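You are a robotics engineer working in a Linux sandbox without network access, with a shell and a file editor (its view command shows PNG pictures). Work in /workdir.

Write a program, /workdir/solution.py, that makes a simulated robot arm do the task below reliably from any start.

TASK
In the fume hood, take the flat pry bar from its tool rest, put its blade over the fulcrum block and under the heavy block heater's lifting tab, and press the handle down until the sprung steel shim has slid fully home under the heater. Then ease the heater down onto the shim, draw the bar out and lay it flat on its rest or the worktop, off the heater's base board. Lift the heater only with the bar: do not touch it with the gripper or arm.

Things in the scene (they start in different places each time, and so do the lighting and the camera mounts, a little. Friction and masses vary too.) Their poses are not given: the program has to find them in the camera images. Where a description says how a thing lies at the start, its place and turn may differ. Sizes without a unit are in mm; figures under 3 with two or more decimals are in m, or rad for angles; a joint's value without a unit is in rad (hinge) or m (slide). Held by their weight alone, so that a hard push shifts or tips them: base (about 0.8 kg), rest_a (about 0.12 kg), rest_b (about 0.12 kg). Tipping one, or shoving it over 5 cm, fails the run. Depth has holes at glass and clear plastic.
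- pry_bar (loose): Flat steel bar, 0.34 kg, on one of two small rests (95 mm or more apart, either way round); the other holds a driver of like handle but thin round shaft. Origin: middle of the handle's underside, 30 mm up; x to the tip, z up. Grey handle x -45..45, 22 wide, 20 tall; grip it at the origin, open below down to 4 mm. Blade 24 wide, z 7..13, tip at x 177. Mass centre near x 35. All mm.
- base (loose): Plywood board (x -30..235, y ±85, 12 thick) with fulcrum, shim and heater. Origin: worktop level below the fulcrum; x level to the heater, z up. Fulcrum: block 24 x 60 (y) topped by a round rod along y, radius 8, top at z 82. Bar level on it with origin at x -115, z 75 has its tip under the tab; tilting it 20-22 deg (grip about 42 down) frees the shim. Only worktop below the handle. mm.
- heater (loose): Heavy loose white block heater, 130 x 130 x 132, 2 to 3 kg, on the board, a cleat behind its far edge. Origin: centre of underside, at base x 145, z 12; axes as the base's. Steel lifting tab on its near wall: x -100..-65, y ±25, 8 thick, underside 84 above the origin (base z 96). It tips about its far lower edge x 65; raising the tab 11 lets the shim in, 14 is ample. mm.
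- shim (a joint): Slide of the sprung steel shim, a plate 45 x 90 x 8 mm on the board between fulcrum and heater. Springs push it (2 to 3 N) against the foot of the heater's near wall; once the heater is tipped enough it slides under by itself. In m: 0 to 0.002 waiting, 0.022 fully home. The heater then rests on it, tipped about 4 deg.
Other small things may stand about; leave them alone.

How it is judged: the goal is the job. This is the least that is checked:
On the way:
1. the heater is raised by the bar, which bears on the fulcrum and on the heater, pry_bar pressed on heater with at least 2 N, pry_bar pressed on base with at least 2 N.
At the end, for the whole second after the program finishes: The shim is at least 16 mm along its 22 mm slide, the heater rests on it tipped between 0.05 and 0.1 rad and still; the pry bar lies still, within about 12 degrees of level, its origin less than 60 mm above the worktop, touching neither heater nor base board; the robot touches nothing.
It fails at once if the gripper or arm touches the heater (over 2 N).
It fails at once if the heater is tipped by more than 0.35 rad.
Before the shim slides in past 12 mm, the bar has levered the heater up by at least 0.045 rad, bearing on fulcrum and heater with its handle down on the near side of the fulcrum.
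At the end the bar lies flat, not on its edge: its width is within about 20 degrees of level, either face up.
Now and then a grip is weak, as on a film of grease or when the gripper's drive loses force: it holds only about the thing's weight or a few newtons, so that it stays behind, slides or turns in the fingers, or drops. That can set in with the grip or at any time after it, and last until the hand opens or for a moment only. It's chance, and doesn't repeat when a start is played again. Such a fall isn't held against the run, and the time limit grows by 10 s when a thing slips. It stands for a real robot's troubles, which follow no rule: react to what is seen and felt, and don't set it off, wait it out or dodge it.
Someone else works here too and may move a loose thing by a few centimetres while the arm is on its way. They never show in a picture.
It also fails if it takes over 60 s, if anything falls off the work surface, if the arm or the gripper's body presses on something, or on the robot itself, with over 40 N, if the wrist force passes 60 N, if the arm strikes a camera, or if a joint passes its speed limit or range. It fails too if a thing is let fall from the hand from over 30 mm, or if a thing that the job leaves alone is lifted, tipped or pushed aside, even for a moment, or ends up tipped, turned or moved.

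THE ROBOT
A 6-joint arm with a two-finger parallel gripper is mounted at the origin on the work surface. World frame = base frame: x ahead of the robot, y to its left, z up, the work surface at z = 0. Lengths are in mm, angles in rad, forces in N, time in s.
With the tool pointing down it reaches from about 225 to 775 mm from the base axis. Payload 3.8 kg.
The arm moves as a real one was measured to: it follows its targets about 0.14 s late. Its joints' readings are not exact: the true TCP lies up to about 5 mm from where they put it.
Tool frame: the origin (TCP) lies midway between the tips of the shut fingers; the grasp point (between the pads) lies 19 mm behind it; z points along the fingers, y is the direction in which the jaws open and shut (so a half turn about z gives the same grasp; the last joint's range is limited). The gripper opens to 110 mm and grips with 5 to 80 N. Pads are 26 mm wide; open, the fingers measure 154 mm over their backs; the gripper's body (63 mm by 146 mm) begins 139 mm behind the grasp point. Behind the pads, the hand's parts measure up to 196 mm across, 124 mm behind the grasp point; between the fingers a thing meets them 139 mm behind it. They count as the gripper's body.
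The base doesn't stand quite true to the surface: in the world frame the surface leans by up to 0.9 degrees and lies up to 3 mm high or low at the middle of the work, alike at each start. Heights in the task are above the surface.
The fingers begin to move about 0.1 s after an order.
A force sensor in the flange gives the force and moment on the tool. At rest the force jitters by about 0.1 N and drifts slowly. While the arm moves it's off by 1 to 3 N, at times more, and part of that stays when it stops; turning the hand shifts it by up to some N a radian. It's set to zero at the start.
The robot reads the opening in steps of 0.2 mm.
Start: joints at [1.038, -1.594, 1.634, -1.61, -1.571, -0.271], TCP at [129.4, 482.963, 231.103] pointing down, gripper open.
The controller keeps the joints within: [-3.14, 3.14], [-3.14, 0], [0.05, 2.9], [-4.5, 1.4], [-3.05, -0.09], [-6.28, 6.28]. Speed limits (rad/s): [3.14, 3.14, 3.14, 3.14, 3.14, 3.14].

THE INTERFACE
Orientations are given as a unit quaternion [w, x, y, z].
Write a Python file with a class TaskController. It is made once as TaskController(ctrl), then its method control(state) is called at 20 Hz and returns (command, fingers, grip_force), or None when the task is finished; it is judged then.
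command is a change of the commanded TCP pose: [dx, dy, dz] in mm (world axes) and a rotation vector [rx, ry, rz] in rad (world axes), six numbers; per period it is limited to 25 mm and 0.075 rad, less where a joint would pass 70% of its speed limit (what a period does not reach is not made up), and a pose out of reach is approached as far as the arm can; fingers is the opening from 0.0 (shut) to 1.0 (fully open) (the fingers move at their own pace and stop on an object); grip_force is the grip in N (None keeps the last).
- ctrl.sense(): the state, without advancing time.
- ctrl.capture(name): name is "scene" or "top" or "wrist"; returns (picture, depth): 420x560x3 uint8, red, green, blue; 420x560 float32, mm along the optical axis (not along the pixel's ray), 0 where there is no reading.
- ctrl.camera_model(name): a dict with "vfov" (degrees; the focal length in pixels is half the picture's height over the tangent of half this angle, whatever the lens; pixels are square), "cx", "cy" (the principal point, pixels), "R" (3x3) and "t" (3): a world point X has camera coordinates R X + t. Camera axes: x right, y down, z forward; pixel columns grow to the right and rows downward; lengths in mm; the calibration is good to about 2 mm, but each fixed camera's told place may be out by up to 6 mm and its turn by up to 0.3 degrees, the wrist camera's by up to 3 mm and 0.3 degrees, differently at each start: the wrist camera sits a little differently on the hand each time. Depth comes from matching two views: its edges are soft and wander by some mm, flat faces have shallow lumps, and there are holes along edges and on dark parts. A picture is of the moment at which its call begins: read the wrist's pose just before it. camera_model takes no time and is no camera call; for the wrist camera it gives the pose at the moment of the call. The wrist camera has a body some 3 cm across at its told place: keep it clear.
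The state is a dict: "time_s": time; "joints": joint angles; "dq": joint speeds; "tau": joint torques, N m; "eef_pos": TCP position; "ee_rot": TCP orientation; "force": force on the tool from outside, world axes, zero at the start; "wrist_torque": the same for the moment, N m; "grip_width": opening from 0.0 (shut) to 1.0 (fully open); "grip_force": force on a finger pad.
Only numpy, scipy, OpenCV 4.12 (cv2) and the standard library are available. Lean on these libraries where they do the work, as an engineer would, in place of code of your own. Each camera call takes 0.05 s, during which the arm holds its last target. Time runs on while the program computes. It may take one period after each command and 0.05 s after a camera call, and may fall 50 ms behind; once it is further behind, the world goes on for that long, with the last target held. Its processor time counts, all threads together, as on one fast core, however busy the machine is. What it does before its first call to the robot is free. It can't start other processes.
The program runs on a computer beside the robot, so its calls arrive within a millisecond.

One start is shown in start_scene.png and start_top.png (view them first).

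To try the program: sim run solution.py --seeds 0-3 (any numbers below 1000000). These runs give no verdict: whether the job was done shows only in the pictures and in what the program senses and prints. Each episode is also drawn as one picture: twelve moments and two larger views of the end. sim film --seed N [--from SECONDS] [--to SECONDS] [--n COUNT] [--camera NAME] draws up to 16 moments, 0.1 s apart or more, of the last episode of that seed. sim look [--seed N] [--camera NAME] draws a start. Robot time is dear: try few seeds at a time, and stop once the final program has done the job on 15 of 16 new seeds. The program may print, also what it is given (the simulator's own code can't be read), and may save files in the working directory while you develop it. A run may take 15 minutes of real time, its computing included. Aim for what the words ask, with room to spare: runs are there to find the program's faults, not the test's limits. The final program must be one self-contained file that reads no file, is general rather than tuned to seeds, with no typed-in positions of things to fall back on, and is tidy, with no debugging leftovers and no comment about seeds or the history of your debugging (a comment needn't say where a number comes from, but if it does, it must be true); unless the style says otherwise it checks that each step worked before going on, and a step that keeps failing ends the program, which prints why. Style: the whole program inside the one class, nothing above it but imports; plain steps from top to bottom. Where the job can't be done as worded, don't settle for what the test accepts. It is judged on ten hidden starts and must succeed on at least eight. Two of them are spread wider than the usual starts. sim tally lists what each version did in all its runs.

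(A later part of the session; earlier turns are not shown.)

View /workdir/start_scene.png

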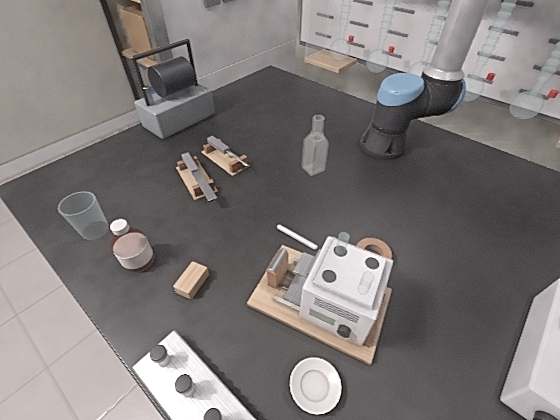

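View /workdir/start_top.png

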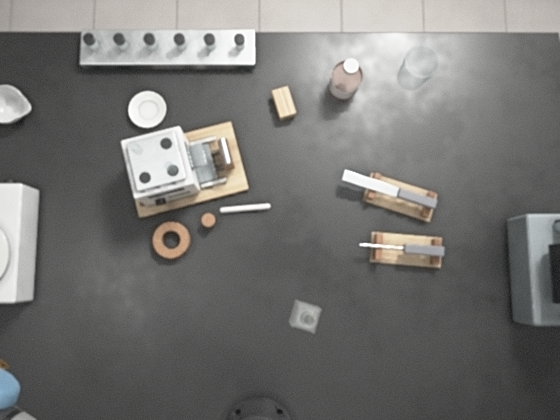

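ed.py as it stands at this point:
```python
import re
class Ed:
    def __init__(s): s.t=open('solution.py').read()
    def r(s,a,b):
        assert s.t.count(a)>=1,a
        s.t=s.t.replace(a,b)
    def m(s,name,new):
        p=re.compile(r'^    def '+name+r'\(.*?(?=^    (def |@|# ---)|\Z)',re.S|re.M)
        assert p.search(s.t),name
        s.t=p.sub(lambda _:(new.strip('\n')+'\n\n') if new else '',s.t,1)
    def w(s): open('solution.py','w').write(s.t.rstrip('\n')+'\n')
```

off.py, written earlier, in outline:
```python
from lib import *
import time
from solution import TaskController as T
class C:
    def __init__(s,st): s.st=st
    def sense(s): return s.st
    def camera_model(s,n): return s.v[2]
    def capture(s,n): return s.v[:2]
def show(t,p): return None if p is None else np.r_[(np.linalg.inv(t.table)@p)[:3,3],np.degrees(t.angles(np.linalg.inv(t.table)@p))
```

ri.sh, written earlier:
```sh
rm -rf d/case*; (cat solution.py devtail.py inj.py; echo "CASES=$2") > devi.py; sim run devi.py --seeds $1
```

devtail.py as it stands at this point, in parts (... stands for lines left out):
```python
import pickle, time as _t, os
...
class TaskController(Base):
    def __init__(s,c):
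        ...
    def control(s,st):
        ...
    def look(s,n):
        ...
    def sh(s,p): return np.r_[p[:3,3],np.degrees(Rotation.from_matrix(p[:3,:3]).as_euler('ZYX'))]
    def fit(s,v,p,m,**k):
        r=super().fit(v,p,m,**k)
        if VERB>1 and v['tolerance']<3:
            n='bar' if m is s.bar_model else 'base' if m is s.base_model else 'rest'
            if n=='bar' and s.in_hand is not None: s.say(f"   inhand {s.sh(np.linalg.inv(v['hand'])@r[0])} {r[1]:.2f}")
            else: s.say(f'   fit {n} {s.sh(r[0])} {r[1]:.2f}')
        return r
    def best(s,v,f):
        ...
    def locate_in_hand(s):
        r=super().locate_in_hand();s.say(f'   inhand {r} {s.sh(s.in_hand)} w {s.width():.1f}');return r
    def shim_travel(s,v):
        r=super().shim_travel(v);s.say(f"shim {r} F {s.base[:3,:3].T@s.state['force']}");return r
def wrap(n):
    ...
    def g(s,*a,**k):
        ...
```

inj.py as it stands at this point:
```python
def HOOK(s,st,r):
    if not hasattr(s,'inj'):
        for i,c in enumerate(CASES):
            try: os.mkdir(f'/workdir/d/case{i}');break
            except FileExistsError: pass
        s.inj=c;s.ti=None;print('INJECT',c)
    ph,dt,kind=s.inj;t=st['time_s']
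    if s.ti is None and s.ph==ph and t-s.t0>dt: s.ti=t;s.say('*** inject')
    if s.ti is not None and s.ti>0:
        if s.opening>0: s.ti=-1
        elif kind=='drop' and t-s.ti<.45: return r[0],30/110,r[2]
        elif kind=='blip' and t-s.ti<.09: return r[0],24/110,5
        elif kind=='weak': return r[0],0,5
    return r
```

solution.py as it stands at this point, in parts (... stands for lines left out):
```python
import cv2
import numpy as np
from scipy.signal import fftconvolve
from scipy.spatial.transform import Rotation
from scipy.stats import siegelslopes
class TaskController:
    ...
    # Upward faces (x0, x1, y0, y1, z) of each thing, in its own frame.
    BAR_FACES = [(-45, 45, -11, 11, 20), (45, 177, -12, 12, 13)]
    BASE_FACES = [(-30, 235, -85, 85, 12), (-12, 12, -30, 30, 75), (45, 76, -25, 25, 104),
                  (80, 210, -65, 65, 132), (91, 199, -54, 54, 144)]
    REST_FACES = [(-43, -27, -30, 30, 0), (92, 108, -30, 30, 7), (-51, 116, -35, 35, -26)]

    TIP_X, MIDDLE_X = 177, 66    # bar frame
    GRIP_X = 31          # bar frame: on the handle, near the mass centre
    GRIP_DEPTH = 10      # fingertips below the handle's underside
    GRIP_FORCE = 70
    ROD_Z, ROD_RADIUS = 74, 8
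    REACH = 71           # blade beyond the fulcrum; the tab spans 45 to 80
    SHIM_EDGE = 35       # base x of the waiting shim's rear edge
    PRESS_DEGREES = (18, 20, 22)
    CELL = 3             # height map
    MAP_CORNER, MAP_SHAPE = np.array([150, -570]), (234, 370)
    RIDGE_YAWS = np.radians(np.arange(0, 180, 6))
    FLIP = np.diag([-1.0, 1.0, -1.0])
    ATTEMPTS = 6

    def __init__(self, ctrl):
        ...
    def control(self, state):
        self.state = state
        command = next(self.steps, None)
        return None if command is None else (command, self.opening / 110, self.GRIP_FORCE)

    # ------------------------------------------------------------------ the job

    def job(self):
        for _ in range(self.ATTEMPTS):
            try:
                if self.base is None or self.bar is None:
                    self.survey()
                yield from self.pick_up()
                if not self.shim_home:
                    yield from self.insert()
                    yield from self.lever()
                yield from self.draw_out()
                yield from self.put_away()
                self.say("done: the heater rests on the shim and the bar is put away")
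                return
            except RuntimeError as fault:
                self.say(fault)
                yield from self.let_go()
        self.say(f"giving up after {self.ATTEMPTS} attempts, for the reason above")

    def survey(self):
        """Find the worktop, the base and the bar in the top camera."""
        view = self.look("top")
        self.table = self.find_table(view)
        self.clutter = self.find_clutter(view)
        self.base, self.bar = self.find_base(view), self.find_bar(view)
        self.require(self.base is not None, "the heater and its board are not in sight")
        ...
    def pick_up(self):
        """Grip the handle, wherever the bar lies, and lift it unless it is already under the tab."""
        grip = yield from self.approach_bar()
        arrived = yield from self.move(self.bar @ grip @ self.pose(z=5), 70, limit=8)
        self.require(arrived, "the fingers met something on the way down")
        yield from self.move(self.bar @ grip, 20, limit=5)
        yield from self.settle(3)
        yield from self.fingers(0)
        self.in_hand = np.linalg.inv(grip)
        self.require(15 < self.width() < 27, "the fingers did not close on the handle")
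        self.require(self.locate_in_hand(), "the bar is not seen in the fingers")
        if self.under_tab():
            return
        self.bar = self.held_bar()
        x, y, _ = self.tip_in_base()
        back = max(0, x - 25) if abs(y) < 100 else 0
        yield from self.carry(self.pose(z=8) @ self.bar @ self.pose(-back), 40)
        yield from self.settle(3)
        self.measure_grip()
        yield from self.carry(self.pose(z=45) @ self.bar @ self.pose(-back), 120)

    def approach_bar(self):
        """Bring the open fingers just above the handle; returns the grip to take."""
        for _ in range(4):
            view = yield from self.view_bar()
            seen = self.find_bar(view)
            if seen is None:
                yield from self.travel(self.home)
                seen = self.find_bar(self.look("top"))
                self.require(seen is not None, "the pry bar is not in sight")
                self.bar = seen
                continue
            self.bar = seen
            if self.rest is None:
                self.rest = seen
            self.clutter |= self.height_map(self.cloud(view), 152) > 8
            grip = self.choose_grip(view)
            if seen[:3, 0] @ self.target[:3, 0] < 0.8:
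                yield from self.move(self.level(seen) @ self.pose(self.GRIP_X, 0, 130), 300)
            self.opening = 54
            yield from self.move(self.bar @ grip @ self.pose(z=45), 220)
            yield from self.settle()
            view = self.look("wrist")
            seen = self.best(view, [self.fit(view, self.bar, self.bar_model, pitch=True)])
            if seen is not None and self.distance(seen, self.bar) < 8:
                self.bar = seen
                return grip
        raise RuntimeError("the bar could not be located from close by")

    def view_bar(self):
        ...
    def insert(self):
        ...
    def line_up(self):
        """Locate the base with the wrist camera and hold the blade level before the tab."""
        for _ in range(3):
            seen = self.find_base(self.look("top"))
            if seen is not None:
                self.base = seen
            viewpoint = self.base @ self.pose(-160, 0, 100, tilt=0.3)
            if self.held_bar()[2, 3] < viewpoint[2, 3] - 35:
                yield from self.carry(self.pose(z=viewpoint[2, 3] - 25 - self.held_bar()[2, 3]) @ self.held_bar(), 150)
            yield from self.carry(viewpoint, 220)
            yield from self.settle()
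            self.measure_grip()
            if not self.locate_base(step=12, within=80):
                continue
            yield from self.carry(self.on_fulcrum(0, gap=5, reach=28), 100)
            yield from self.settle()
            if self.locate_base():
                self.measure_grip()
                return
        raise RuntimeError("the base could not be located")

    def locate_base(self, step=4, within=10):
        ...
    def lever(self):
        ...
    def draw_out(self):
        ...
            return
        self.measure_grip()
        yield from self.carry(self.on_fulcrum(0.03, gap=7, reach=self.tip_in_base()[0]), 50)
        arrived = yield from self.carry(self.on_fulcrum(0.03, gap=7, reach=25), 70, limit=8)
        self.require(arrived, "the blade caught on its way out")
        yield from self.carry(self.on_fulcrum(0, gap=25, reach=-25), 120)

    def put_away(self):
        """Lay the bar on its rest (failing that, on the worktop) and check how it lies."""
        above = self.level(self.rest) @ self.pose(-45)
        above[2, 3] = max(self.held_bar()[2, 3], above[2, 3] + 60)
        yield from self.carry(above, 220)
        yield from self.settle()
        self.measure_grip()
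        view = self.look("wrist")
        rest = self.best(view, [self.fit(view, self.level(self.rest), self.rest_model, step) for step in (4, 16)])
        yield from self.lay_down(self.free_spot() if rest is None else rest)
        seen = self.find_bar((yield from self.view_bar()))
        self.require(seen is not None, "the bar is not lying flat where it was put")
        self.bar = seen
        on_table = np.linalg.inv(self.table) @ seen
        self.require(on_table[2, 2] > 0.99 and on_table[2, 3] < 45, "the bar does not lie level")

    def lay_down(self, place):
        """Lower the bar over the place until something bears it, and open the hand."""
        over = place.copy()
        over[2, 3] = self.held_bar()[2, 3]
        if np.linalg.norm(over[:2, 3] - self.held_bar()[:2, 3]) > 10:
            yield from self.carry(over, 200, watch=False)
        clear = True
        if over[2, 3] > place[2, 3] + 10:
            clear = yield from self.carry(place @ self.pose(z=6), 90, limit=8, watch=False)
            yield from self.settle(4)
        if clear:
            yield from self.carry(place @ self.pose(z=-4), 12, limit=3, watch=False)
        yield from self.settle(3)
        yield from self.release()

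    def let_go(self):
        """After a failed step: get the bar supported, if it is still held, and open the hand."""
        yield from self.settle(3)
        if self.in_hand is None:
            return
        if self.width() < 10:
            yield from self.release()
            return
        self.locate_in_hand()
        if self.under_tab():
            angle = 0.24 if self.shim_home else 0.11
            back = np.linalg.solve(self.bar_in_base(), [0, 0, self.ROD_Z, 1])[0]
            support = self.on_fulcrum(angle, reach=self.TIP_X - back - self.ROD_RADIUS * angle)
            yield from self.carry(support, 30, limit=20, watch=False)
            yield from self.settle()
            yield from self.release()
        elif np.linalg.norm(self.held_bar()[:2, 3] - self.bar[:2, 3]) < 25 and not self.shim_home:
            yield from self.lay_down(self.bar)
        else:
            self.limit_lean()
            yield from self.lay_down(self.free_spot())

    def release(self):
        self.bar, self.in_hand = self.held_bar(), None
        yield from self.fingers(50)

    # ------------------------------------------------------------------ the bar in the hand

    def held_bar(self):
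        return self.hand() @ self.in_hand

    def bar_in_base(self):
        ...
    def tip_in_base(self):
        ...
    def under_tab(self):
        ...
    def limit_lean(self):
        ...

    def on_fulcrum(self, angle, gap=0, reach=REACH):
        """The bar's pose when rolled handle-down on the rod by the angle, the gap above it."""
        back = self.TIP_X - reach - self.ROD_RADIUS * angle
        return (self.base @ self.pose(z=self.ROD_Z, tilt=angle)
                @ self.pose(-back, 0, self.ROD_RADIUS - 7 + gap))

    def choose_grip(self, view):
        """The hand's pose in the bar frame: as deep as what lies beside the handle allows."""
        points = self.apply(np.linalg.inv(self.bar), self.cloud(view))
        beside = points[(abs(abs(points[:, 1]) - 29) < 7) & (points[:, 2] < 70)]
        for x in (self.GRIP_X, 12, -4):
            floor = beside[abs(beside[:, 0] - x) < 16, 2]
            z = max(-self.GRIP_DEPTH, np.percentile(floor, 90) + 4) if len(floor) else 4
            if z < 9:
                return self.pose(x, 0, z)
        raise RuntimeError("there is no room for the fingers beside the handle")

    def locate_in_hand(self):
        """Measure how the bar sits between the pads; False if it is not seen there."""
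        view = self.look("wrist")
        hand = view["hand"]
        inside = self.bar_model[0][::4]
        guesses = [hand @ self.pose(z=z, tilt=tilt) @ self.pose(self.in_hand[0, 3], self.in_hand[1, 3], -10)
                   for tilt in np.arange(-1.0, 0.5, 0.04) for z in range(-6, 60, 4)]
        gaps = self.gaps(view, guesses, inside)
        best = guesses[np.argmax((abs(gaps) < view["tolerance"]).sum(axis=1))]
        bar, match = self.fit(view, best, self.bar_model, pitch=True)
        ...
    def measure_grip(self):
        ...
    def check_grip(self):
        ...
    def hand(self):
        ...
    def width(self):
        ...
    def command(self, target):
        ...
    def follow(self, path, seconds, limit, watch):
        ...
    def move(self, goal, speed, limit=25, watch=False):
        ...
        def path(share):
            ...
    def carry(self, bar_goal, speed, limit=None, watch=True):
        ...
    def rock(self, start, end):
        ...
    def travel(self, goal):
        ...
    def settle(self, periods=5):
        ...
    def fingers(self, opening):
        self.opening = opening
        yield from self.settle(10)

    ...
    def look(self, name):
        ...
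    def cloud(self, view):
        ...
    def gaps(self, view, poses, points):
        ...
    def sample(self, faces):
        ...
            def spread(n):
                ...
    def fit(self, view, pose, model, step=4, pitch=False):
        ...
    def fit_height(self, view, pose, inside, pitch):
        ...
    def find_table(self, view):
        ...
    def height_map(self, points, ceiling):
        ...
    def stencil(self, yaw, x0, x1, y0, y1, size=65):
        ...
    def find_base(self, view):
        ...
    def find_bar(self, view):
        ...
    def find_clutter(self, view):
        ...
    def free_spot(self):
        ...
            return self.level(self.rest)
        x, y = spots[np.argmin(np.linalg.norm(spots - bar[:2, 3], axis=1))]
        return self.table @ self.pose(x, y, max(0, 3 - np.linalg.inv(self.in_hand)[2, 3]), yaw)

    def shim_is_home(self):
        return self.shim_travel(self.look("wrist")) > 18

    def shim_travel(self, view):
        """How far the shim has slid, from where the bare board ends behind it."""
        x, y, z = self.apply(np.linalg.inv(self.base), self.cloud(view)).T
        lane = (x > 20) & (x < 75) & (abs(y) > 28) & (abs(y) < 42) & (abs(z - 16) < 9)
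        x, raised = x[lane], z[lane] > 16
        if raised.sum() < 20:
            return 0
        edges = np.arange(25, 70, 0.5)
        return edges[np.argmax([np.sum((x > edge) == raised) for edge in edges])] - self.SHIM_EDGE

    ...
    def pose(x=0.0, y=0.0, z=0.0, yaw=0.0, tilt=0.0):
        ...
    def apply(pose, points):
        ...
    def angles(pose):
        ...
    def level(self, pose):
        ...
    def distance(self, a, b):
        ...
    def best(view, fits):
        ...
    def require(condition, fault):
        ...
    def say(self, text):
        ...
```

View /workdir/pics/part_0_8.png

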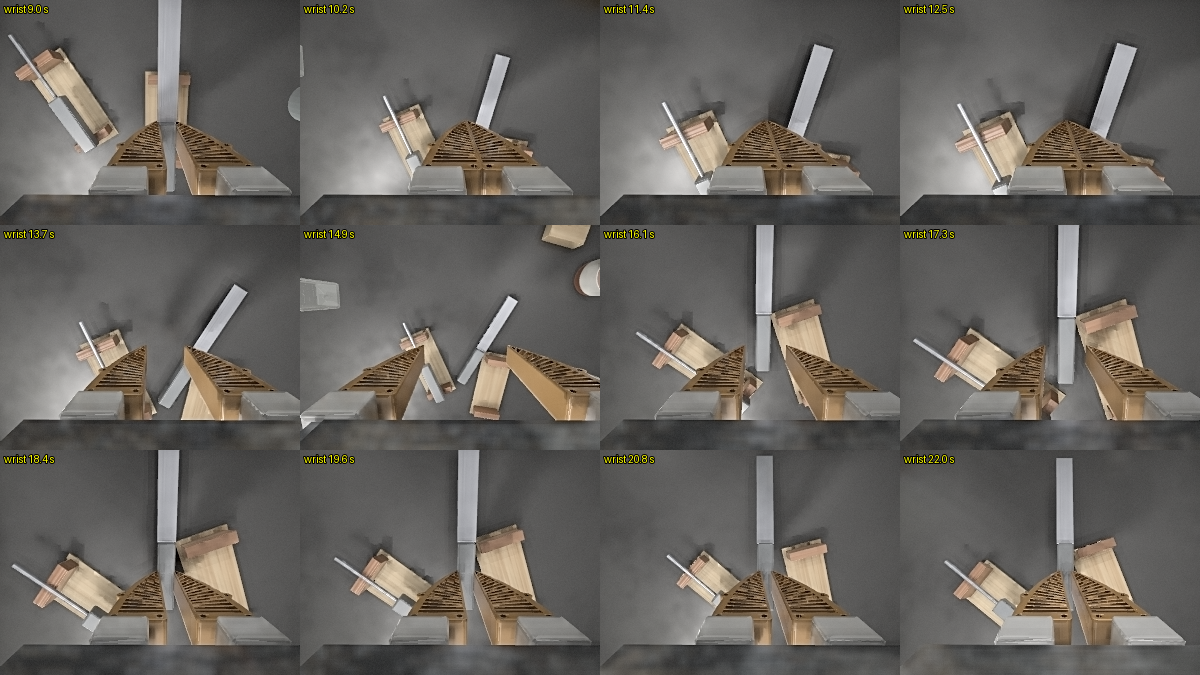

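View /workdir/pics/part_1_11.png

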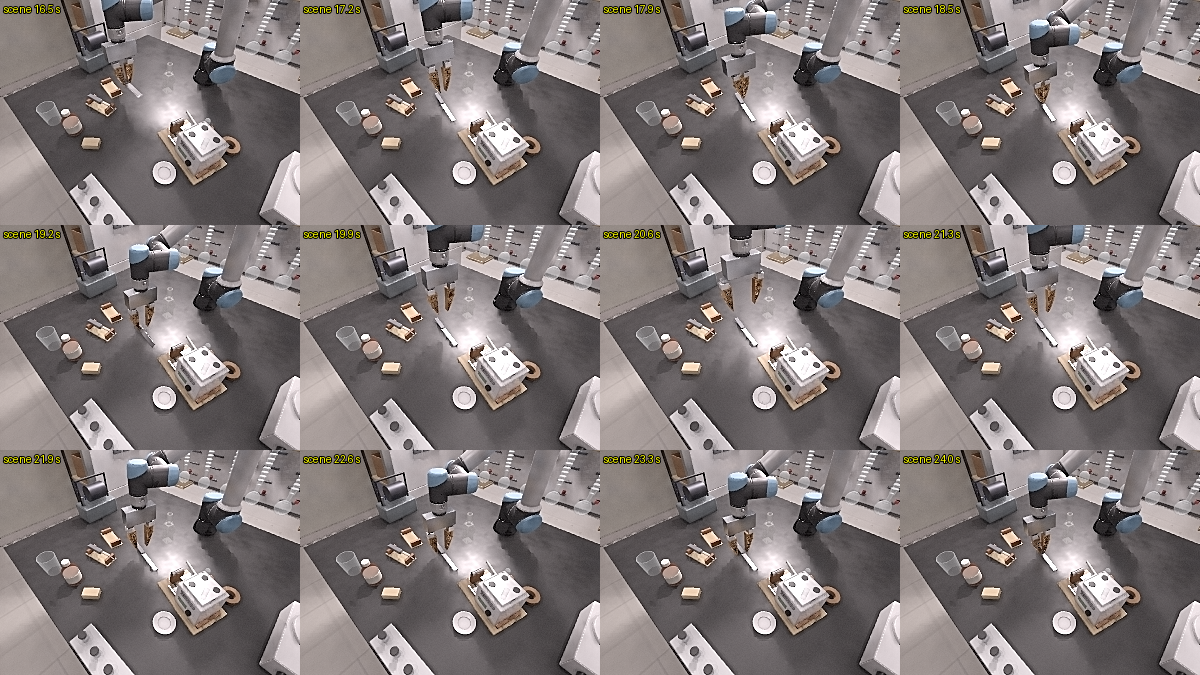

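```bash
cd /workdir; python3 - <<'E'
from ed import *
e=Ed()
e.r("GRIP_X = 31 ","GRIP_X = 28 ")
e.m('choose_grip','''
    def choose_grip(self, view):
        """The opening, and the hand's pose in the bar frame, that best suit what lies beside the handle."""
        x, y, z = self.apply(np.linalg.inv(self.bar), self.cloud(view)).T
        choices = []
        for opening in (54, 38):
            lanes = (abs(y) > 19) & (abs(y) < opening / 2 + 8) & (z < 70)
            for along in range(self.GRIP_X, -10, -8):
                under = lanes & (abs(x - along) < 15)
                floors = [np.percentile(z[side], 85) for side in (under & (y > 0), under & (y < 0)) if side.any()]
                height = max(-self.GRIP_DEPTH, max(floors, default=0) + 3)
                choices.append((height - 0.2 * along - 0.04 * opening, opening, along, height))
        _, opening, along, height = min(choices)
        self.require(height < 12, "there is no room for the fingers beside the handle")
        return opening, self.pose(along, 0, height)
''')
e.r("            grip = self.choose_grip(view)\n","            opening, grip = self.choose_grip(view)\n")
e.r("            self.opening = 54\n","            self.opening = opening\n")
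e.r('''        arrived = yield from self.move(self.bar @ grip @ self.pose(z=5), 70, limit=8)
        self.require(arrived, "the fingers met something on the way down")
        yield from self.move(self.bar @ grip, 20, limit=5)
''','''        margin = 0 if grip[2, 3] == -self.GRIP_DEPTH else 4
        arrived = yield from self.move(self.bar @ grip @ self.pose(z=margin), 70, limit=8)
        self.require(arrived, "the fingers met something on the way down")
        if margin:
            yield from self.move(self.bar @ grip, 10, limit=4)
''')
e.r('''        yield from self.fingers(0)
        self.in_hand = np.linalg.inv(grip)
''','''        yield from self.fingers(0)
        self.in_hand = np.linalg.inv(grip)
''')
e.r('''        self.require(self.locate_in_hand(), "the bar is not seen in the fingers")
''','''        self.require(self.locate_in_hand(), "the bar is not seen in the fingers")
''')
e.r("self.require(15 < self.width() < 27","self.require(12 < self.width() < 27")
e.r('''        if self.width() < 10:
            yield from self.release()
            return
        self.locate_in_hand()
        if self.under_tab():
''','''        if not self.locate_in_hand():
            yield from self.settle(6)
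        if self.width() < 10:
            yield from self.release()
        elif self.under_tab():
''')
e.r('''        clear = True
        if over[2, 3] > place[2, 3] + 10:
''','''        clear = self.width() > 10
        if clear and over[2, 3] > place[2, 3] + 10:
''')
e.r("pose(z=-4), 12, limit=3","pose(z=-3), 10, limit=3")
e.r("        yield from self.fingers(50)","        yield from self.fingers(42)")
e.w()
t=open('devtail.py').read()
t=t.replace("def fit(s,v,p,m,**k):\n        r=super().fit(v,p,m,**k)","def fit(s,v,p,m,*a,**k):\n        r=super().fit(v,p,m,*a,**k)")
open('devtail.py','w').write(t)
t=open('inj.py').read().replace("t-s.ti<.45: return r[0],30/110","t-s.ti<.3: return r[0],27/110")
open('inj.py','w').write(t)
E
bash ri.sh 14-15 "[('rock',1.2,'weak'),('line_up',3.8,'drop')]"
```

```text
seed 14: ran (39.42 s, 0.47 s of it while the program computed)
  peaks (forces smoothed over 0.04 s; joint_speed as a share of its limit): {'wrist_N': 11.34, 'joint_speed': 0.4}
  printed:
      0.0 s:    top [523.  196.4  -2.5 132.5  -0.6   0.3] [0.28, 0.3, 0.59, 0.29]
      0.0 s:    top [ 515.4 -190.4   25.    90.4   -1.3    0.6] [0.47, 0.45]
      0.0 s: pick_up
    INJECT ('line_up', 3.8, 'drop')
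      3.1 s:    wrist [ 521.3 -199.    27.6   92.2   -0.8    0.6] [0.74, 0.74, 0.41]
      4.1 s:    wrist [ 520.1 -198.6   28.2   91.6   -0.6    0.6] [0.83]
      5.7 s:    inhand True [-28.6   0.9  10.2  -0.4   0.   -0. ] w 19.4
      7.3 s: insert
      7.3 s: line_up
      7.3 s:    top [524.1 194.9  -4.2 132.3  -0.6   0.3] [0.32, 0.28, 0.63, 0.31]
      9.5 s:    wrist [528.  194.    0.2 132.9  -0.6   0.3] [0.73]
     10.6 s:    wrist [527.  194.2   0.7 131.2  -0.6   0.3] [0.66]
     11.1 s: *** inject
     11.6 s: the bar slipped in the fingers
     11.6 s: let_go
     11.8 s:    inhand False [-29.2   0.9  10.   -0.3  -0.   -0. ] w 0.5
     12.6 s: pick_up
     14.1 s:    wrist [637.1  84.1  13.5 134.7 -21.5  -0.7] [0.18, 0.68, 0.45]
     15.6 s:    wrist [635.3  80.8  13.8 133.7 -21.7  -0.3] [0.82]
     17.2 s:    inhand True [-28.6   1.3  10.3  -0.4   0.1  -0. ] w 19.4
     18.6 s: insert
     18.6 s: line_up
     18.6 s:    top [523.9 197.2  -2.2 133.2  -0.6   0.3] [0.29, 0.26, 0.59, 0.25]
     19.9 s:    wrist [528.9 194.    0.3 132.6  -0.6   0.3] [0.72]
     21.1 s:    wrist [527.  193.6   0.7 133.7  -0.6   0.3] [0.67]
     22.9 s:    wrist [527.5 194.8   0.9 133.5  -0.6   0.3] [0.79]
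     23.6 s: lever bar in base [-105.6    0.4   75.3   -0.1   -0.1    0. ]
     26.2 s: shim 20.0 F [-1.5  0.1  2.3]
     28.1 s: shim 20.5 F [ 0.2  0.2 -4. ]
     28.1 s: draw_out bar in base [-104.6    0.2   64.2    0.    -5.8    0. ]
     30.8 s: put_away
     33.1 s:    wrist [ 521.8 -200.1   28.8   92.1   -0.2    0.6] [0.71, 0.7]
     33.1 s: lay_down
     37.9 s:    wrist [ 522.7 -198.9   27.7   92.2   -0.7    0.6] [0.73, 0.73, 0.4]
     37.9 s: done: the heater rests on the shim and the bar is put away
    /workdir/d/r_1799220597.23.pkl
seed 15: ran (35.08 s, 0.62 s of it while the program computed)
  peaks (forces smoothed over 0.04 s; joint_speed as a share of its limit): {'wrist_N': 9.29, 'joint_speed': 0.53}
  printed:
      0.0 s:    top [488.  117.7   6.1  56.3   0.1   0.9] [0.25, 0.53, 0.18, 0.19]
      0.0 s:    top [ 391.1 -113.    29.8  -67.6   -3.9   -0.4] [0.52, 0.52]
      0.0 s: pick_up
    INJECT ('rock', 1.2, 'weak')
      3.2 s:    wrist [ 443.9 -230.7   31.1  115.4   -0.3    0.6] [0.54, 0.77, 0.59]
      4.4 s:    wrist [ 443.4 -232.6   31.   114.8   -0.4    0.6] [0.79]
      6.0 s:    inhand True [-27.    3.8   9.9  -0.4  -0.1   0. ] w 21.1
      6.6 s: the bar slipped in the fingers
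      6.6 s: let_go
      6.8 s:    inhand True [-27.6   3.4   2.2  -0.7   0.    0. ] w 21.2
      6.8 s: lay_down
      8.1 s: pick_up
      9.5 s:    wrist [ 442.6 -232.9   31.1  115.8   -0.3    0.5] [0.77, 0.77, 0.45]
     10.6 s:    wrist [ 441.4 -233.4   31.1  115.    -0.4    0.5] [0.78]
     12.2 s:    inhand True [-27.7   3.4  10.    0.    0.    0. ] w 17.7
     13.8 s: insert
     13.8 s: line_up
     13.8 s:    top [488.7 118.3   6.6  56.5   0.1   0.9] [0.27, 0.55, 0.18, 0.24]
     15.8 s:    wrist [487.7 119.7   2.6  58.2   0.1   0.9] [0.71]
     16.9 s:    wrist [486.8 121.7   2.   55.7   0.1   0.9] [0.63]
     18.8 s:    wrist [487.9 122.4   2.1  58.3   0.1   0.9] [0.78]
     19.6 s: lever bar in base [-106.2    0.8   75.2   -0.3    0.     0. ]
     20.9 s: *** inject
     22.2 s: shim 19.5 F [-4.7  0.6  6.8]
     24.1 s: shim 19.5 F [ 0.2 -0.4 -2.9]
     24.1 s: draw_out bar in base [-104.8    0.2   64.2    0.    -5.7    0. ]
     26.8 s: put_away
     28.8 s:    wrist [ 442.7 -232.9   30.8  114.7   -0.7    0.6] [0.64, 0.63]
     28.8 s: lay_down
     33.5 s:    wrist [ 444.8 -232.4   31.   115.8   -0.4    0.6] [0.7, 0.71, 0.49]
     33.5 s: done: the heater rests on the shim and the bar is put away
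    /workdir/d/r_1799220612.64.pkl
seed 14 drawn, picture: /workdir/pics/film_19_14.png
seed 15 drawn, picture: /workdir/pics/film_19_15.png
2 run
```

```bash
cd /workdir; cat > sh.py <<'E'
from off import *
import sys
for f in sorted(glob.glob('d/r_*'))[-int(sys.argv[1]):]:
    log,views,table=pickle.load(open(f,'rb'));t=T(C(log[0][1]));t.table=table
    t.base=[l for l in log if l[0]=='rock'][-1][3];o=[]
    for tt,ph,n,v in views:
        if n=='wrist' and ph in('rock','draw_out'):
            v=dict(v,depth=(v['depth']/20).astype('f4'));p,m=t.fit(v,t.base,t.base_model)
            o.append(f"{tt:.1f}:{t.shim_travel(v)}({(np.linalg.inv(t.base)@p)[0,3]:.1f})")
    print(f,*o)
E
python3 sh.py 2; bash ri.sh 16-19 "[('rock',1.1,'drop'),('draw_out',0.5,'drop'),('put_away',1.7,'drop'),('line_up',0.9,'blip')]"
```

```text
d/r_1799220597.23.pkl 23.9:0.5(-0.9) 24.2:-0.5(-0.9) 24.5:0.0(-0.0) 24.8:-0.5(-0.9) 25.1:1.0(1.2) 25.4:-1.0(0.5) 25.7:20.5(-0.3) 26.2:21.5(-0.4) 26.6:21.0(-0.9) 26.9:21.5(-0.5) 27.1:20.5(-0.0) 27.4:21.5(0.0) 27.8:22.0(0.0) 28.1:20.5(-0.0) 28.2:20.5(0.1) 28.5:20.5(0.4) 28.8:22.0(0.4) 29.1:20.5(1.0) 29.4:20.5(0.4) 29.8:21.5(0.9) 30.2:16.5(0.1) 30.5:0(-0.5) 30.8:0(-0.3)
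d/r_1799220612.64.pkl 19.9:-0.5(-1.4) 20.2:-1.0(-1.4) 20.5:-1.0(-1.3) 20.8:-1.5(-1.4) 21.1:-2.5(0.9) 21.4:-1.5(-0.9) 21.7:19.0(-1.5) 22.2:19.5(-3.4) 22.5:20.0(-2.7) 22.8:19.5(-1.4) 23.1:19.0(-2.1) 23.4:20.0(-1.4) 23.7:19.5(-1.1) 24.1:19.5(-0.9) 24.2:19.5(-0.3) 24.5:19.5(-0.5) 24.8:19.5(0.0) 25.1:20.5(-0.5) 25.4:19.5(-1.4) 25.7:21.0(-1.5) 26.2:14.5(-0.9) 26.5:0(-1.5) 26.8:0(-1.3)
seed 16: ran (41.25 s, 0.65 s of it while the program computed)
  peaks (forces smoothed over 0.04 s; joint_speed as a share of its limit): {'wrist_N': 9.25, 'joint_speed': 0.53}
  printed:
      0.0 s:    top [570.9 117.9  -5.4  89.5  -0.1   0.6] [0.25, 0.49, 0.26, 0.29]
      0.0 s:    top [ 379.7 -250.6   17.9 -113.7   -4.1   -0.6] [0.51, 0.56]
      0.0 s: pick_up
    INJECT ('line_up', 0.9, 'blip')
      3.5 s:    wrist [ 332.2 -367.8   30.    67.7   -0.2    0.6] [0.56, 0.78, 0.53]
      4.7 s:    wrist [ 331.2 -367.8   30.5   67.3   -0.2    0.6] [0.79]
      6.2 s:    inhand True [-28.6   1.   10.2  -0.2   0.1   0. ] w 19.4
      7.8 s: insert
      7.8 s: line_up
      7.8 s:    top [569.1 115.8  -5.6  88.8  -0.1   0.6] [0.24, 0.52, 0.25, 0.25]
      8.8 s: *** inject
      9.0 s: the bar slipped in the fingers
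      9.0 s: let_go
      9.2 s:    inhand False [-28.6   1.2  10.   -0.3  -0.   -0. ] w 0.7
     10.1 s: pick_up
     11.6 s:    wrist [ 430.6 -231.4   -1.    84.1   -0.4    0.6] [0.0, 0.71, 0.65]
     13.1 s:    wrist [ 429.8 -232.2   -0.2   83.9   -0.4    0.6] [0.84]
     15.3 s:    inhand True [-28.3   1.6  -3.7  -0.7   0.1  -0. ] w 19.2
     16.9 s: insert
     16.9 s: line_up
     16.9 s:    top [568.1 115.5  -5.4  88.6  -0.1   0.6] [0.26, 0.53, 0.26, 0.29]
     19.3 s:    wrist [570.2 121.3   0.3  88.7  -0.1   0.6] [0.6]
     20.4 s:    wrist [571.  122.4   0.3  90.3  -0.1   0.6] [0.66]
     22.3 s:    wrist [570.9 122.4   0.9  89.5  -0.1   0.6] [0.78]
     22.9 s: lever bar in base [-105.8   -0.1   75.4    0.1   -0.     0.1]
     25.5 s: shim -1.5 F [-2.1  0.   7.7]
     26.4 s: shim 14.0 F [-1.6 -1.3  1.5]
     27.4 s: shim 20.5 F [-2.7  0.4  6.7]
     29.7 s: shim 21.5 F [ 0.  0. -3.]
     29.7 s: draw_out bar in base [-104.7    0.2   64.2    0.    -5.8    0. ]
     32.2 s: put_away
     35.1 s:    wrist [ 332.9 -367.6   30.7   67.9    0.2    0.6] [0.7, 0.72]
     35.1 s: lay_down
     39.7 s:    wrist [ 336.2 -367.9   30.    68.9   -0.1    0.6] [0.81, 0.8, 0.61]
     39.7 s: done: the heater rests on the shim and the bar is put away
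    /workdir/d/r_1799220854.35.pkl
seed 17: ran (37.9 s, 0.6 s of it while the program computed)
  peaks (forces smoothed over 0.04 s; joint_speed as a share of its limit): {'wrist_N': 7.69, 'joint_speed': 0.5}
  printed:
      0.0 s:    top [462.7  29.1  -4.6  79.7  -0.2   0.8] [0.24, 0.59, 0.26, 0.25]
      0.0 s:    top [ 371.4 -441.3   24.4   68.4   -0.1    0.9] [0.49, 0.49]
      0.0 s: pick_up
    INJECT ('draw_out', 0.5, 'drop')
      3.7 s:    wrist [ 383.2 -441.5   32.    68.4   -0.2    0.8] [0.72, 0.72, 0.56]
      4.8 s:    wrist [ 384.1 -440.8   31.5   68.4   -0.4    0.8] [0.77]
      6.4 s:    inhand True [-28.    2.3  10.1  -0.9   0.1  -0. ] w 17.7
      7.8 s: insert
      7.8 s: line_up
      7.8 s:    top [458.4  29.1  -4.7  78.   -0.2   0.8] [0.19, 0.54, 0.25, 0.17]
     10.2 s:    wrist [469.4  28.    4.5  79.7  -0.2   0.8] [0.62]
     11.4 s:    wrist [466.2  30.    3.2  78.6  -0.2   0.8] [0.67]
     13.3 s:    wrist [467.1  28.9   3.4  79.3  -0.2   0.8] [0.83]
     13.9 s: lever bar in base [-105.6    0.8   75.4   -0.2   -0.     0. ]
     16.6 s: shim -1.5 F [-3.2 -0.5  7.7]
     17.5 s: shim 18.0 F [-3.3  0.1  3.2]
     18.5 s: shim 20.0 F [-4.7  0.6  6.5]
     20.8 s: shim 21.5 F [ 0.9  0.1 -2.7]
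     20.8 s: draw_out bar in base [-104.7    0.2   64.3    0.    -5.8    0. ]
     21.3 s: *** inject
     21.6 s: the bar slipped in the fingers
     21.6 s: let_go
     21.8 s:    inhand False [-28.5   2.3  16.6  -0.8   3.5   0. ] w 17.9
     22.7 s: pick_up
     24.2 s:    wrist [451.7 -79.6  22.2  81.1 -26.9  -0.7] [0.05, 0.76, 0.52]
     25.6 s:    wrist [451.  -81.4  23.7  80.6 -26.8  -0.5] [0.8]
     27.2 s:    inhand True [-28.    2.1   9.8  -1.2  -0.1   0. ] w 17.7
     28.9 s: draw_out bar in base [-126.8   -1.7   53.7    0.5  -26.6   -0.8]
     28.9 s: put_away
     31.7 s:    wrist [ 383.4 -441.6   32.1   68.8   -0.1    0.9] [0.71, 0.7]
     31.7 s: lay_down
     36.4 s:    wrist [ 386.3 -442.2   31.7   70.3   -0.3    0.9] [0.72, 0.74, 0.51]
     36.4 s: done: the heater rests on the shim and the bar is put away
    /workdir/d/r_1799220842.40.pkl
seed 18: ran (26.43 s, 0.63 s of it while the program computed)
  peaks (forces smoothed over 0.04 s; joint_speed as a share of its limit): {'wrist_N': 7.46, 'joint_speed': 0.46}
  printed:
      0.0 s:    top [592.9 138.1  -3.1  75.1  -0.3   0.7] [0.24, 0.51, 0.25, 0.25]
      0.0 s:    top [ 590.8 -236.9   27.2  115.6   -0.4    0.4] [0.45, 0.43]
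      0.0 s: pick_up
    INJECT ('put_away', 1.7, 'drop')
      3.6 s:    wrist [ 594.7 -230.6   28.4  118.7   -0.8    0.4] [0.79, 0.78, 0.59]
      4.7 s:    wrist [ 594.1 -230.9   28.7  119.    -0.7    0.4] [0.79]
      6.3 s:    inhand True [-28.    0.3  10.3  -0.3   0.1  -0. ] w 19.4
      7.8 s: insert
      7.8 s: line_up
      7.8 s:    top [589.9 137.2  -3.3  73.7  -0.2   0.7] [0.23, 0.43, 0.24, 0.21]
      9.7 s:    wrist [592.3 137.5   1.   74.9  -0.3   0.7] [0.66]
     10.8 s:    wrist [591.1 139.1   0.8  74.4  -0.2   0.7] [0.65]
     12.6 s:    wrist [592.3 139.3   1.2  75.7  -0.3   0.7] [0.81]
     13.4 s: lever bar in base [-106.1    0.7   75.    -0.2   -0.     0.1]
     16.0 s: shim 20.0 F [-4.1  0.8  5.7]
     17.9 s: shim 20.5 F [ 0.1 -0.4 -3.3]
     17.9 s: draw_out bar in base [-104.8    0.2   64.1   -0.    -5.7    0. ]
     20.5 s: put_away
     22.2 s: *** inject
     22.4 s:    wrist [ 595.  -231.3   28.8  118.    -0.7    0.3] [0.66, 0.68]
     22.4 s: lay_down
     25.0 s:    wrist [ 625.2 -277.3   27.5  120.6   -0.8    0.3] [0.0, 0.71, 0.42]
     25.0 s: done: the heater rests on the shim and the bar is put away
    /workdir/d/r_1799220813.27.pkl
seed 19: ran (39.2 s, 0.6 s of it while the program computed)
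  peaks (forces smoothed over 0.04 s; joint_speed as a share of its limit): {'wrist_N': 6.08, 'joint_speed': 0.42}
  printed:
      0.0 s:    top [511.8 157.   -0.2 105.6  -0.5   0.5] [0.28, 0.26, 0.58, 0.27]
      0.0 s:    top [ 524.7 -262.9   18.1 -118.1   -6.4   -0.9] [0.48, 0.54]
      0.0 s: pick_up
    INJECT ('rock', 1.1, 'drop')
      3.6 s:    wrist [ 459.3 -380.3   27.4   62.6   -0.4    0.7] [0.6, 0.76, 0.53]
      4.7 s:    wrist [ 458.9 -381.3   27.6   62.7   -0.6    0.7] [0.82]
      6.3 s:    inhand True [-27.5   1.7  10.1  -0.4   0.1  -0. ] w 19.4
      7.8 s: insert
      7.8 s: line_up
      7.8 s:    top [509.7 157.5  -1.4 104.1  -0.5   0.5] [0.29, 0.27, 0.56, 0.28]
     10.6 s:    wrist [508.5 156.4   0.6 105.8  -0.5   0.5] [0.66]
     11.8 s:    wrist [506.8 157.    0.5 105.4  -0.5   0.5] [0.68]
     13.7 s:    wrist [507.1 156.1   0.9 106.4  -0.5   0.5] [0.75]
     14.3 s: lever bar in base [-105.6    0.4   75.4   -0.2    0.     0. ]
     15.5 s: *** inject
     17.0 s: shim -2.0 F [-0.5  1.5  4.7]
     17.9 s: shim 0.0 F [-1.3  0.9  4. ]
     18.9 s: shim 21.0 F [-1.4  0.1  1.4]
     21.2 s: shim 21.0 F [ 0.6  0.4 -2.9]
     21.2 s: draw_out bar in base [-104.6    0.2   64.2    0.    -5.8    0. ]
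     21.2 s: the bar slipped in the fingers
     21.2 s: let_go
     21.4 s:    inhand True [-30.2   2.3  18.4  -0.2   4.4  -0. ] w 19.4
     23.6 s: pick_up
     25.4 s:    wrist [541.3  42.3  17.  107.2 -26.    0.8] [0.38, 0.73, 0.41]
     26.7 s:    wrist [540.6  40.7  17.7 105.8 -26.    1.4] [0.8]
     28.3 s:    inhand True [-28.5   2.9  10.3  -0.5   0.1   0. ] w 19.4
     29.9 s: draw_out bar in base [-129.3    4.    54.7   -0.8  -25.4    1.1]
     29.9 s: put_away
     33.0 s:    wrist [ 458.7 -382.7   28.6   62.6   -0.     0.7] [0.7, 0.68]
     33.0 s: lay_down
     37.7 s:    wrist [ 460.3 -384.    27.4   63.5   -0.5    0.7] [0.77, 0.77, 0.58]
     37.7 s: done: the heater rests on the shim and the bar is put away
    /workdir/d/r_1799220869.06.pkl
seed 16 drawn, picture: /workdir/pics/film_23_16.png
seed 17 drawn, picture: /workdir/pics/film_23_17.png
seed 18 drawn, picture: /workdir/pics/film_23_18.png
seed 19 drawn, picture: /workdir/pics/film_23_19.png
4 run
```

```bash
cd /workdir; python3 - <<'E'
from ed import *
e=Ed()
e.r("PRESS_DEGREES = (18, 20, 22)","PRESS_DEGREES = (20.5, 22.5, 24)")
e.m('job','''
    def job(self):
        for _ in range(self.ATTEMPTS):
            try:
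                if self.base is None or self.bar is None:
                    self.survey()
                yield from self.pick_up()
                if not self.shim_home:
                    yield from self.insert()
                    yield from self.lever()
                yield from self.draw_out()
                yield from self.put_away()
            except RuntimeError as fault:
                self.say(fault)
                yield from self.let_go()
            if self.shim_home and (yield from self.bar_lies_clear()):
                self.say("done: the heater rests on the shim and the bar lies flat, clear of the board")
                return
        self.say(f"giving up after {self.ATTEMPTS} attempts, for the reason above")
''')
e.r('''        yield from self.carry(self.pose(z=45) @ self.bar @ self.pose(-back), 120)
''','''        lifted = self.bar if self.bar[2, 0] > 0.1 else self.level(self.bar)
        yield from self.carry(self.pose(z=max(45, 80 - lifted[2, 3])) @ lifted @ self.pose(-back), 120)
''')
e.r('''            if seen is not None:
                self.base = seen
            viewpoint = self.base @ self.pose(-160, 0, 100, tilt=0.3)
            if self.held_bar()[2, 3] < viewpoint[2, 3] - 35:
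                yield from self.carry(self.pose(z=viewpoint[2, 3] - 25 - self.held_bar()[2, 3]) @ self.held_bar(), 150)
            yield from self.carry(viewpoint, 220)
''','''            if seen is not None and self.distance(seen, self.base) < 90:
                self.base = seen
            yield from self.carry(self.base @ self.pose(-160, 0, 100, tilt=0.3), 220)
''')
e.r("(6, 0.35)","(6, 0.32)")
e.m('draw_out','''
    def draw_out(self, watch=True):
        """Take the blade off the fulcrum and back from under the tab."""
        if not self.under_tab():
            return
        self.locate_in_hand()
        yield from self.carry(self.on_fulcrum(0.03, gap=7, reach=self.tip_in_base()[0]), 50, watch=watch)
        yield from self.carry(self.on_fulcrum(0.03, gap=7, reach=25), 70, watch=watch)
        yield from self.carry(self.on_fulcrum(0, gap=25, reach=-25), 120, watch=watch)
''')
e.m('put_away','''
    def put_away(self):
        """Lay the bar on its rest or, if that is not found, on bare worktop."""
        above = self.level(self.rest) @ self.pose(-45)
        above[2, 3] = max(self.held_bar()[2, 3], above[2, 3] + 60)
        yield from self.carry(above, 220)
        yield from self.settle()
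        self.measure_grip()
        view = self.look("wrist")
        rest = self.best(view, [self.fit(view, self.level(self.rest), self.rest_model, step) for step in (4, 16)])
        yield from self.lay_down(self.free_spot() if rest is None else rest)

    def bar_lies_clear(self):
        """Lift the hand away and see that the bar lies flat and low, off the board."""
        seen = self.find_bar((yield from self.view_bar()))
        if seen is not None:
            self.bar = seen
            bar = np.linalg.inv(self.base) @ seen
            x, y, _ = self.apply(bar, np.vstack(self.bar_model)).T
            if bar[2, 2] > 0.99 and bar[2, 3] < 45 and not np.any((x > -30) & (x < 235) & (abs(y) < 85)):
                return True
        self.say("the bar is not seen lying flat and clear of the board")
        return False
''')
e.m('lay_down','''
    def lay_down(self, place):
        """Lower the bar over the place until something bears it, and open the hand."""
        over = place.copy()
        over[2, 3] = self.held_bar()[2, 3]
        if np.linalg.norm(over[:2, 3] - self.held_bar()[:2, 3]) > 10:
            yield from self.carry(over, 200, watch=False)
        hanging = self.width() > 10 and self.distance(self.held_bar(), place) > 3
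        if hanging and over[2, 3] > place[2, 3] + 10:
            hanging = yield from self.carry(place @ self.pose(z=6), 90, limit=8, watch=False)
            yield from self.settle(4)
        if hanging and self.width() > 10:
            yield from self.carry(place @ self.pose(z=-3), 10, limit=3, watch=False)
            yield from self.settle(3)
        yield from self.release()
''')
e.m('let_go','''
    def let_go(self):
        """After a failed step: get the bar supported, if it is still held, and open the hand."""
        yield from self.settle(3)
        if self.in_hand is None:
            return
        if not self.locate_in_hand():
            yield from self.settle(6)
        if self.width() > 10 and self.under_tab():
            over_rod = np.linalg.solve(self.bar_in_base(), [0, 0, self.ROD_Z, 1])[0]
            reach = self.TIP_X - over_rod - self.ROD_RADIUS * self.PARK_ANGLE
            yield from self.carry(self.on_fulcrum(self.PARK_ANGLE, reach=reach), 30, watch=False)
            yield from self.settle()
            self.shim_home = self.shim_is_home()
            if not self.shim_home:
                yield from self.release()
                return
            yield from self.draw_out(watch=False)
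            self.locate_in_hand()
        if self.width() < 10:
            yield from self.release()
        elif np.linalg.norm(self.held_bar()[:2, 3] - self.bar[:2, 3]) < 25 and not self.shim_home:
            yield from self.lay_down(self.bar)
        else:
            self.limit_lean()
            yield from self.lay_down(self.free_spot())
''')
e.r("    SHIM_EDGE","    PARK_ANGLE = 0.13    # the bar lies by itself on the rod, its tip against the unraised tab\n    SHIM_EDGE")
e.r('''        return self.shim_travel(self.look("wrist")) > 18''','''        """Judge the shim's travel against the board as seen in the same picture."""
        view = self.look("wrist")
        base = self.best(view, [self.fit(view, self.base, self.base_model, step=2)])
        return self.shim_travel(view, self.base if base is None else base) > 18''')
e.r("def shim_travel(self, view):","def shim_travel(self, view, base):")
e.r("self.apply(np.linalg.inv(self.base), self.cloud(view)).T\n        lane","self.apply(np.linalg.inv(base), self.cloud(view)).T\n        lane")
e.w()
t=open('devtail.py').read().replace("def shim_travel(s,v):\n        r=super().shim_travel(v)","def shim_travel(s,v,b):\n        r=super().shim_travel(v,b)")
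open('devtail.py','w').write(t)
t=open('inj.py').read().replace("        elif kind=='blip'","""        elif kind=='raise':
            def boom(): del s.check_grip; raise RuntimeError('injected fault')
            s.check_grip=boom;s.ti=-1
        elif kind=='blip'""").replace("    if s.ti is not None and s.ti>0:\n","""    if s.ti is not None and s.ti>0 and kind=='shift':
        s.ti=-1
    if s.ti is not None and s.ti>0:
""")
t+='''
def _best(s,v,f,o=TaskController.best):
    r=o(s,v,f);s.nb=getattr(s,'nb',0)+1
    if s.nb>2 and s.inj[2]=='shift' and r is not None and s.nb in (3,7): s.say('*** belief shifted');r=r@s.pose(22,-25,yaw=.1)
    return r
TaskController.best=_best
'''
open('inj.py','w').write(t)
E
bash ri.sh 20-23 "[('rock',1.0,'raise'),('rock',2.0,'raise'),('line_up',0.9,'raise'),('x',0,'shift')]"
```

```text
seed 20: ran (41.75 s, 0.65 s of it while the program computed)
  peaks (forces smoothed over 0.04 s; joint_speed as a share of its limit): {'wrist_N': 8.67, 'joint_speed': 0.4}
  printed:
      0.0 s:    top [559.9 202.4  -3.1 119.5  -0.4   0.7] [0.29, 0.23, 0.59, 0.24]
      0.0 s:    top [ 535.5 -212.8   19.6 -102.5   -4.6   -0.7] [0.51, 0.51]
      0.0 s: pick_up
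    INJECT ('line_up', 0.9, 'raise')
      3.6 s:    wrist [ 508.1 -335.2   28.4   77.6   -0.4    0.7] [0.57, 0.77, 0.59]
      4.7 s:    wrist [ 508.7 -334.8   28.6   77.7   -0.4    0.7] [0.8]
      6.3 s:    inhand True [-28.6   1.2  10.2  -0.3   0.1   0. ] w 19.4
      7.8 s: insert
      7.8 s: line_up
      7.8 s:    top [557.4 203.4  -3.1 119.4  -0.4   0.7] [0.3, 0.29, 0.57, 0.29]
      8.8 s: *** inject
      9.0 s: injected fault
      9.0 s: let_go
      9.1 s:    inhand True [-30.    1.1  10.4  -0.4   0.2   0. ] w 19.4
      9.1 s: lay_down
     12.7 s: pick_up
     14.3 s:    wrist [ 588.7 -133.5   -1.6   94.5   -0.6    0.8] [0.77, 0.76, 0.58]
     15.5 s:    wrist [ 588.6 -132.9   -1.4   94.5   -0.5    0.8] [0.81]
     17.7 s:    inhand True [-28.6   1.2  -3.6  -0.6   0.1  -0. ] w 19.2
     19.5 s: insert
     19.5 s: line_up
     19.5 s:    top [558.7 202.2  -3.1 119.7  -0.4   0.7] [0.31, 0.24, 0.6, 0.27]
     21.2 s:    wrist [559.8 207.9   0.9 119.2  -0.3   0.7] [0.69]
     22.3 s:    wrist [557.9 209.1   0.6 119.2  -0.3   0.7] [0.68]
     24.2 s:    wrist [557.8 209.6   1.2 119.7  -0.4   0.7] [0.79]
     24.8 s: lever bar in base [-106.     0.4   75.4   -0.1   -0.     0. ]
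     27.6 s:    wrist [557.6 208.5   1.2 118.7  -0.3   0.7] [0.46]
     27.6 s: shim 21.0 F [-3.6  3.6  5.6]
     29.8 s:    wrist [558.2 209.8   0.8 120.2  -0.4   0.7] [0.47]
     29.8 s: shim 20.5 F [-0.2  3.4 -2.7]
     29.8 s: draw_out bar in base [-104.7    0.2   64.2   -0.    -5.8    0. ]
     29.8 s:    inhand True [-28.1   0.9  -3.9  -0.1  -0.1   0. ] w 19.2
     32.5 s: put_away
     35.5 s:    wrist [ 508.8 -335.2   29.5   78.9    0.2    0.7] [0.73, 0.72]
     35.5 s: lay_down
     40.2 s:    wrist [ 511.2 -334.7   28.6   80.1   -0.3    0.7] [0.75, 0.73, 0.59]
     40.2 s: done: the heater rests on the shim and the bar lies flat, clear of the board
    /workdir/d/r_1799221141.33.pkl
seed 21: ran (33.93 s, 0.78 s of it while the program computed)
  peaks (forces smoothed over 0.04 s; joint_speed as a share of its limit): {'wrist_N': 8.03, 'joint_speed': 0.43}
  printed:
      0.0 s:    top [472.6  38.9   2.2  70.   -0.3   0.6] [0.19, 0.51, 0.19, 0.26]
      0.0 s:    top [ 518.8 -296.6   23.  -106.5   -3.3   -0.7] [0.49, 0.56]
      0.0 s: pick_up
    INJECT ('x', 0, 'shift')
      3.9 s:    wrist [ 482.2 -429.3   27.7   74.2   -0.4    0.6] [0.56, 0.77, 0.56]
      3.9 s: *** belief shifted
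      3.9 s: there is no room for the fingers beside the handle
      3.9 s: let_go
      4.1 s: pick_up
      4.8 s:    wrist [ 480.4 -428.7   27.7   73.    -0.3    0.6] [0.17, 0.78, 0.56]
      6.0 s:    wrist [ 480.6 -428.5   28.1   73.5   -0.4    0.6] [0.8]
      7.6 s:    inhand True [-28.5   1.7  10.2  -0.7   0.1  -0. ] w 19.4
      9.1 s: insert
      9.1 s: line_up
      9.1 s:    top [471.7  42.6   2.3  68.6  -0.3   0.6] [0.26, 0.57, 0.28, 0.28]
     11.6 s:    wrist [468.6  37.8   1.6  69.   -0.3   0.6] [0.71]
     11.6 s: *** belief shifted
     12.8 s:    wrist None [0.28]
     12.8 s:    top [469.4  43.2   2.6  67.5  -0.3   0.6] [0.26, 0.59, 0.25, 0.28]
     13.9 s:    wrist [467.3  38.9   1.6  68.7  -0.3   0.6] [0.71]
     15.1 s:    wrist [466.7  39.2   1.   69.1  -0.3   0.6] [0.69]
     16.9 s:    wrist [467.9  40.2   1.1  69.6  -0.3   0.6] [0.81]
     17.6 s: lever bar in base [-106.     0.7   75.5   -0.2   -0.     0. ]
     20.4 s:    wrist [466.5  39.    1.7  69.   -0.3   0.6] [0.45]
     20.4 s: shim 21.0 F [-3.6  0.6  8.1]
     22.6 s:    wrist [467.5  39.8   0.9  70.1  -0.3   0.6] [0.5]
     22.6 s: shim 20.5 F [-0.1 -0.4 -2.4]
     22.6 s: draw_out bar in base [-104.7    0.1   64.4   -0.    -5.8    0. ]
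     22.6 s:    inhand True [-28.    1.7  10.2  -1.   -0.2   0. ] w 19.4
     25.2 s: put_away
     27.7 s:    wrist [ 479.7 -429.1   28.1   73.    -0.3    0.6] [0.45, 0.71]
     27.7 s: lay_down
     32.4 s:    wrist [ 482.4 -427.8   27.7   73.3   -0.4    0.6] [0.74, 0.74, 0.51]
     32.4 s: done: the heater rests on the shim and the bar lies flat, clear of the board
    /workdir/d/r_1799221122.01.pkl
seed 22: ran (26.32 s, 0.62 s of it while the program computed)
  peaks (forces smoothed over 0.04 s; joint_speed as a share of its limit): {'wrist_N': 10.14, 'joint_speed': 0.43}
  printed:
      0.0 s:    top [470.3  -1.   -1.5  79.1  -0.2   0.6] [0.27, 0.59, 0.32, 0.33]
      0.0 s:    top [ 461.  -321.2   27.5   83.    -0.7    0.6] [0.51, 0.44]
      0.0 s: pick_up
    INJECT ('rock', 2.0, 'raise')
      3.6 s:    wrist [ 468.5 -319.8   25.2   82.3   -0.5    0.6] [0.8, 0.81, 0.52]
      4.7 s:    wrist [ 468.8 -320.7   26.1   82.7   -0.5    0.6] [0.82]
      6.3 s:    inhand True [-27.5   0.3  10.   -0.3  -0.2   0. ] w 19.4
      7.8 s: insert
      7.8 s: line_up
      7.8 s:    top [470.5  -1.2  -1.1  79.   -0.2   0.6] [0.26, 0.58, 0.3, 0.31]
      9.4 s:    wrist [472.2   4.2  -1.7  79.7  -0.2   0.6] [0.67]
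     10.5 s:    wrist [472.9   4.3  -1.8  80.6  -0.2   0.6] [0.66]
     12.4 s:    wrist [472.5   2.9  -1.3  80.8  -0.2   0.6] [0.83]
     13.0 s: lever bar in base [-105.6    0.2   75.5    0.    -0.     0. ]
     15.0 s: *** inject
     15.3 s: injected fault
     15.3 s: let_go
     15.5 s:    inhand True [-28.3   0.2  10.3  -0.5   0.3  -0. ] w 19.4
     17.1 s:    wrist [472.4   4.5  -1.9  80.7  -0.2   0.6] [0.49]
     17.1 s: shim 21.0 F [-0.1  0.6 -3.9]
     17.1 s: draw_out bar in base [-103.1    0.2   61.3   -0.    -7.5    0. ]
     17.2 s:    inhand True [-28.3   0.2  10.1  -0.5  -0.1   0. ] w 19.4
     19.5 s:    inhand True [-28.3   0.6  10.2  -0.5  -0.   -0. ] w 19.4
     19.5 s: lay_down
     24.8 s:    wrist [ 371.3 -212.6   -3.6   79.6   -0.6    0.6] [0.76, 0.73, 0.62]
     24.8 s: done: the heater rests on the shim and the bar lies flat, clear of the board
    /workdir/d/r_1799221070.02.pkl
seed 23: ran (39.68 s, 0.68 s of it while the program computed)
  peaks (forces smoothed over 0.04 s; joint_speed as a share of its limit): {'wrist_N': 8.13, 'joint_speed': 0.45}
  printed:
      0.0 s:    top [510.4 155.9  -2.3  85.2  -0.2   0.6] [0.25, 0.59, 0.27, 0.25]
      0.0 s:    top [ 452.5 -262.4   16.1 -104.2   -6.6   -1.1] [0.51, 0.52]
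      0.0 s: pick_up
    INJECT ('rock', 1.0, 'raise')
      3.7 s:    wrist [ 422.5 -380.8   32.    75.2   -0.3    0.7] [0.4, 0.73, 0.61]
      4.8 s:    wrist [ 421.7 -381.    31.8   75.3   -0.3    0.7] [0.78]
      6.3 s:    inhand True [-28.    0.7   9.9  -0.7   0.1   0. ] w 19.4
      7.8 s: insert
      7.8 s: line_up
      7.8 s:    top [510.  157.6  -1.2  85.3  -0.2   0.6] [0.28, 0.58, 0.25, 0.3]
     10.6 s:    wrist [508.7 161.4   4.   86.1  -0.2   0.6] [0.65]
     11.7 s:    wrist [507.5 163.    3.5  85.9  -0.2   0.6] [0.69]
     13.6 s:    wrist [507.1 163.    3.7  85.6  -0.2   0.6] [0.8]
     14.2 s: lever bar in base [-106.     0.1   75.5    0.    -0.     0. ]
     15.2 s: *** inject
     15.3 s: injected fault
     15.3 s: let_go
     15.4 s:    inhand True [-28.    0.8  10.1  -0.4   0.4  -0. ] w 19.4
     16.2 s:    wrist [509.2 161.9   3.8  86.7  -0.2   0.6] [0.77]
     16.2 s: shim 0.5 F [-0.2  2.3 -0.3]
     16.8 s: pick_up
     18.3 s:    wrist [502.5  59.8  65.6  87.6  -7.2   0.4] [0.67, 0.51, 0.36]
     19.4 s:    wrist [502.   59.9  65.4  87.1  -7.3   0.5] [0.77]
     21.0 s:    inhand True [-29.5   0.5  10.   -0.5   0.1   0. ] w 19.4
     21.0 s: insert
     22.1 s:    wrist [508.9 162.9   3.6  86.2  -0.2   0.6] [0.81]
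     22.9 s: lever bar in base [-106.1    0.6   75.2   -0.1    0.     0. ]
     25.7 s:    wrist None [0.43]
     25.7 s: shim 20.5 F [-4.6  1.1  3.7]
     27.9 s:    wrist [509.1 163.7   3.6  87.4  -0.2   0.6] [0.46]
     27.9 s: shim 19.0 F [ 1.1  0.6 -3.4]
     27.9 s: draw_out bar in base [-104.8    0.2   64.2   -0.    -5.7    0. ]
     27.9 s:    inhand True [-29.7   1.1   9.9  -0.9  -0.   -0. ] w 19.4
     30.6 s: put_away
     33.4 s:    wrist [ 422.4 -381.7   32.4   74.9   -0.1    0.7] [0.69, 0.68]
     33.4 s: lay_down
     38.1 s:    wrist [ 425.6 -383.1   31.9   75.8   -0.2    0.6] [0.76, 0.75, 0.48]
     38.1 s: done: the heater rests on the shim and the bar lies flat, clear of the board
    /workdir/d/r_1799221141.64.pkl
seed 20 drawn, picture: /workdir/pics/film_27_20.png
seed 21 drawn, picture: /workdir/pics/film_27_21.png
seed 22 drawn, picture: /workdir/pics/film_27_22.png
seed 23 drawn, picture: /workdir/pics/film_27_23.png
4 run
```

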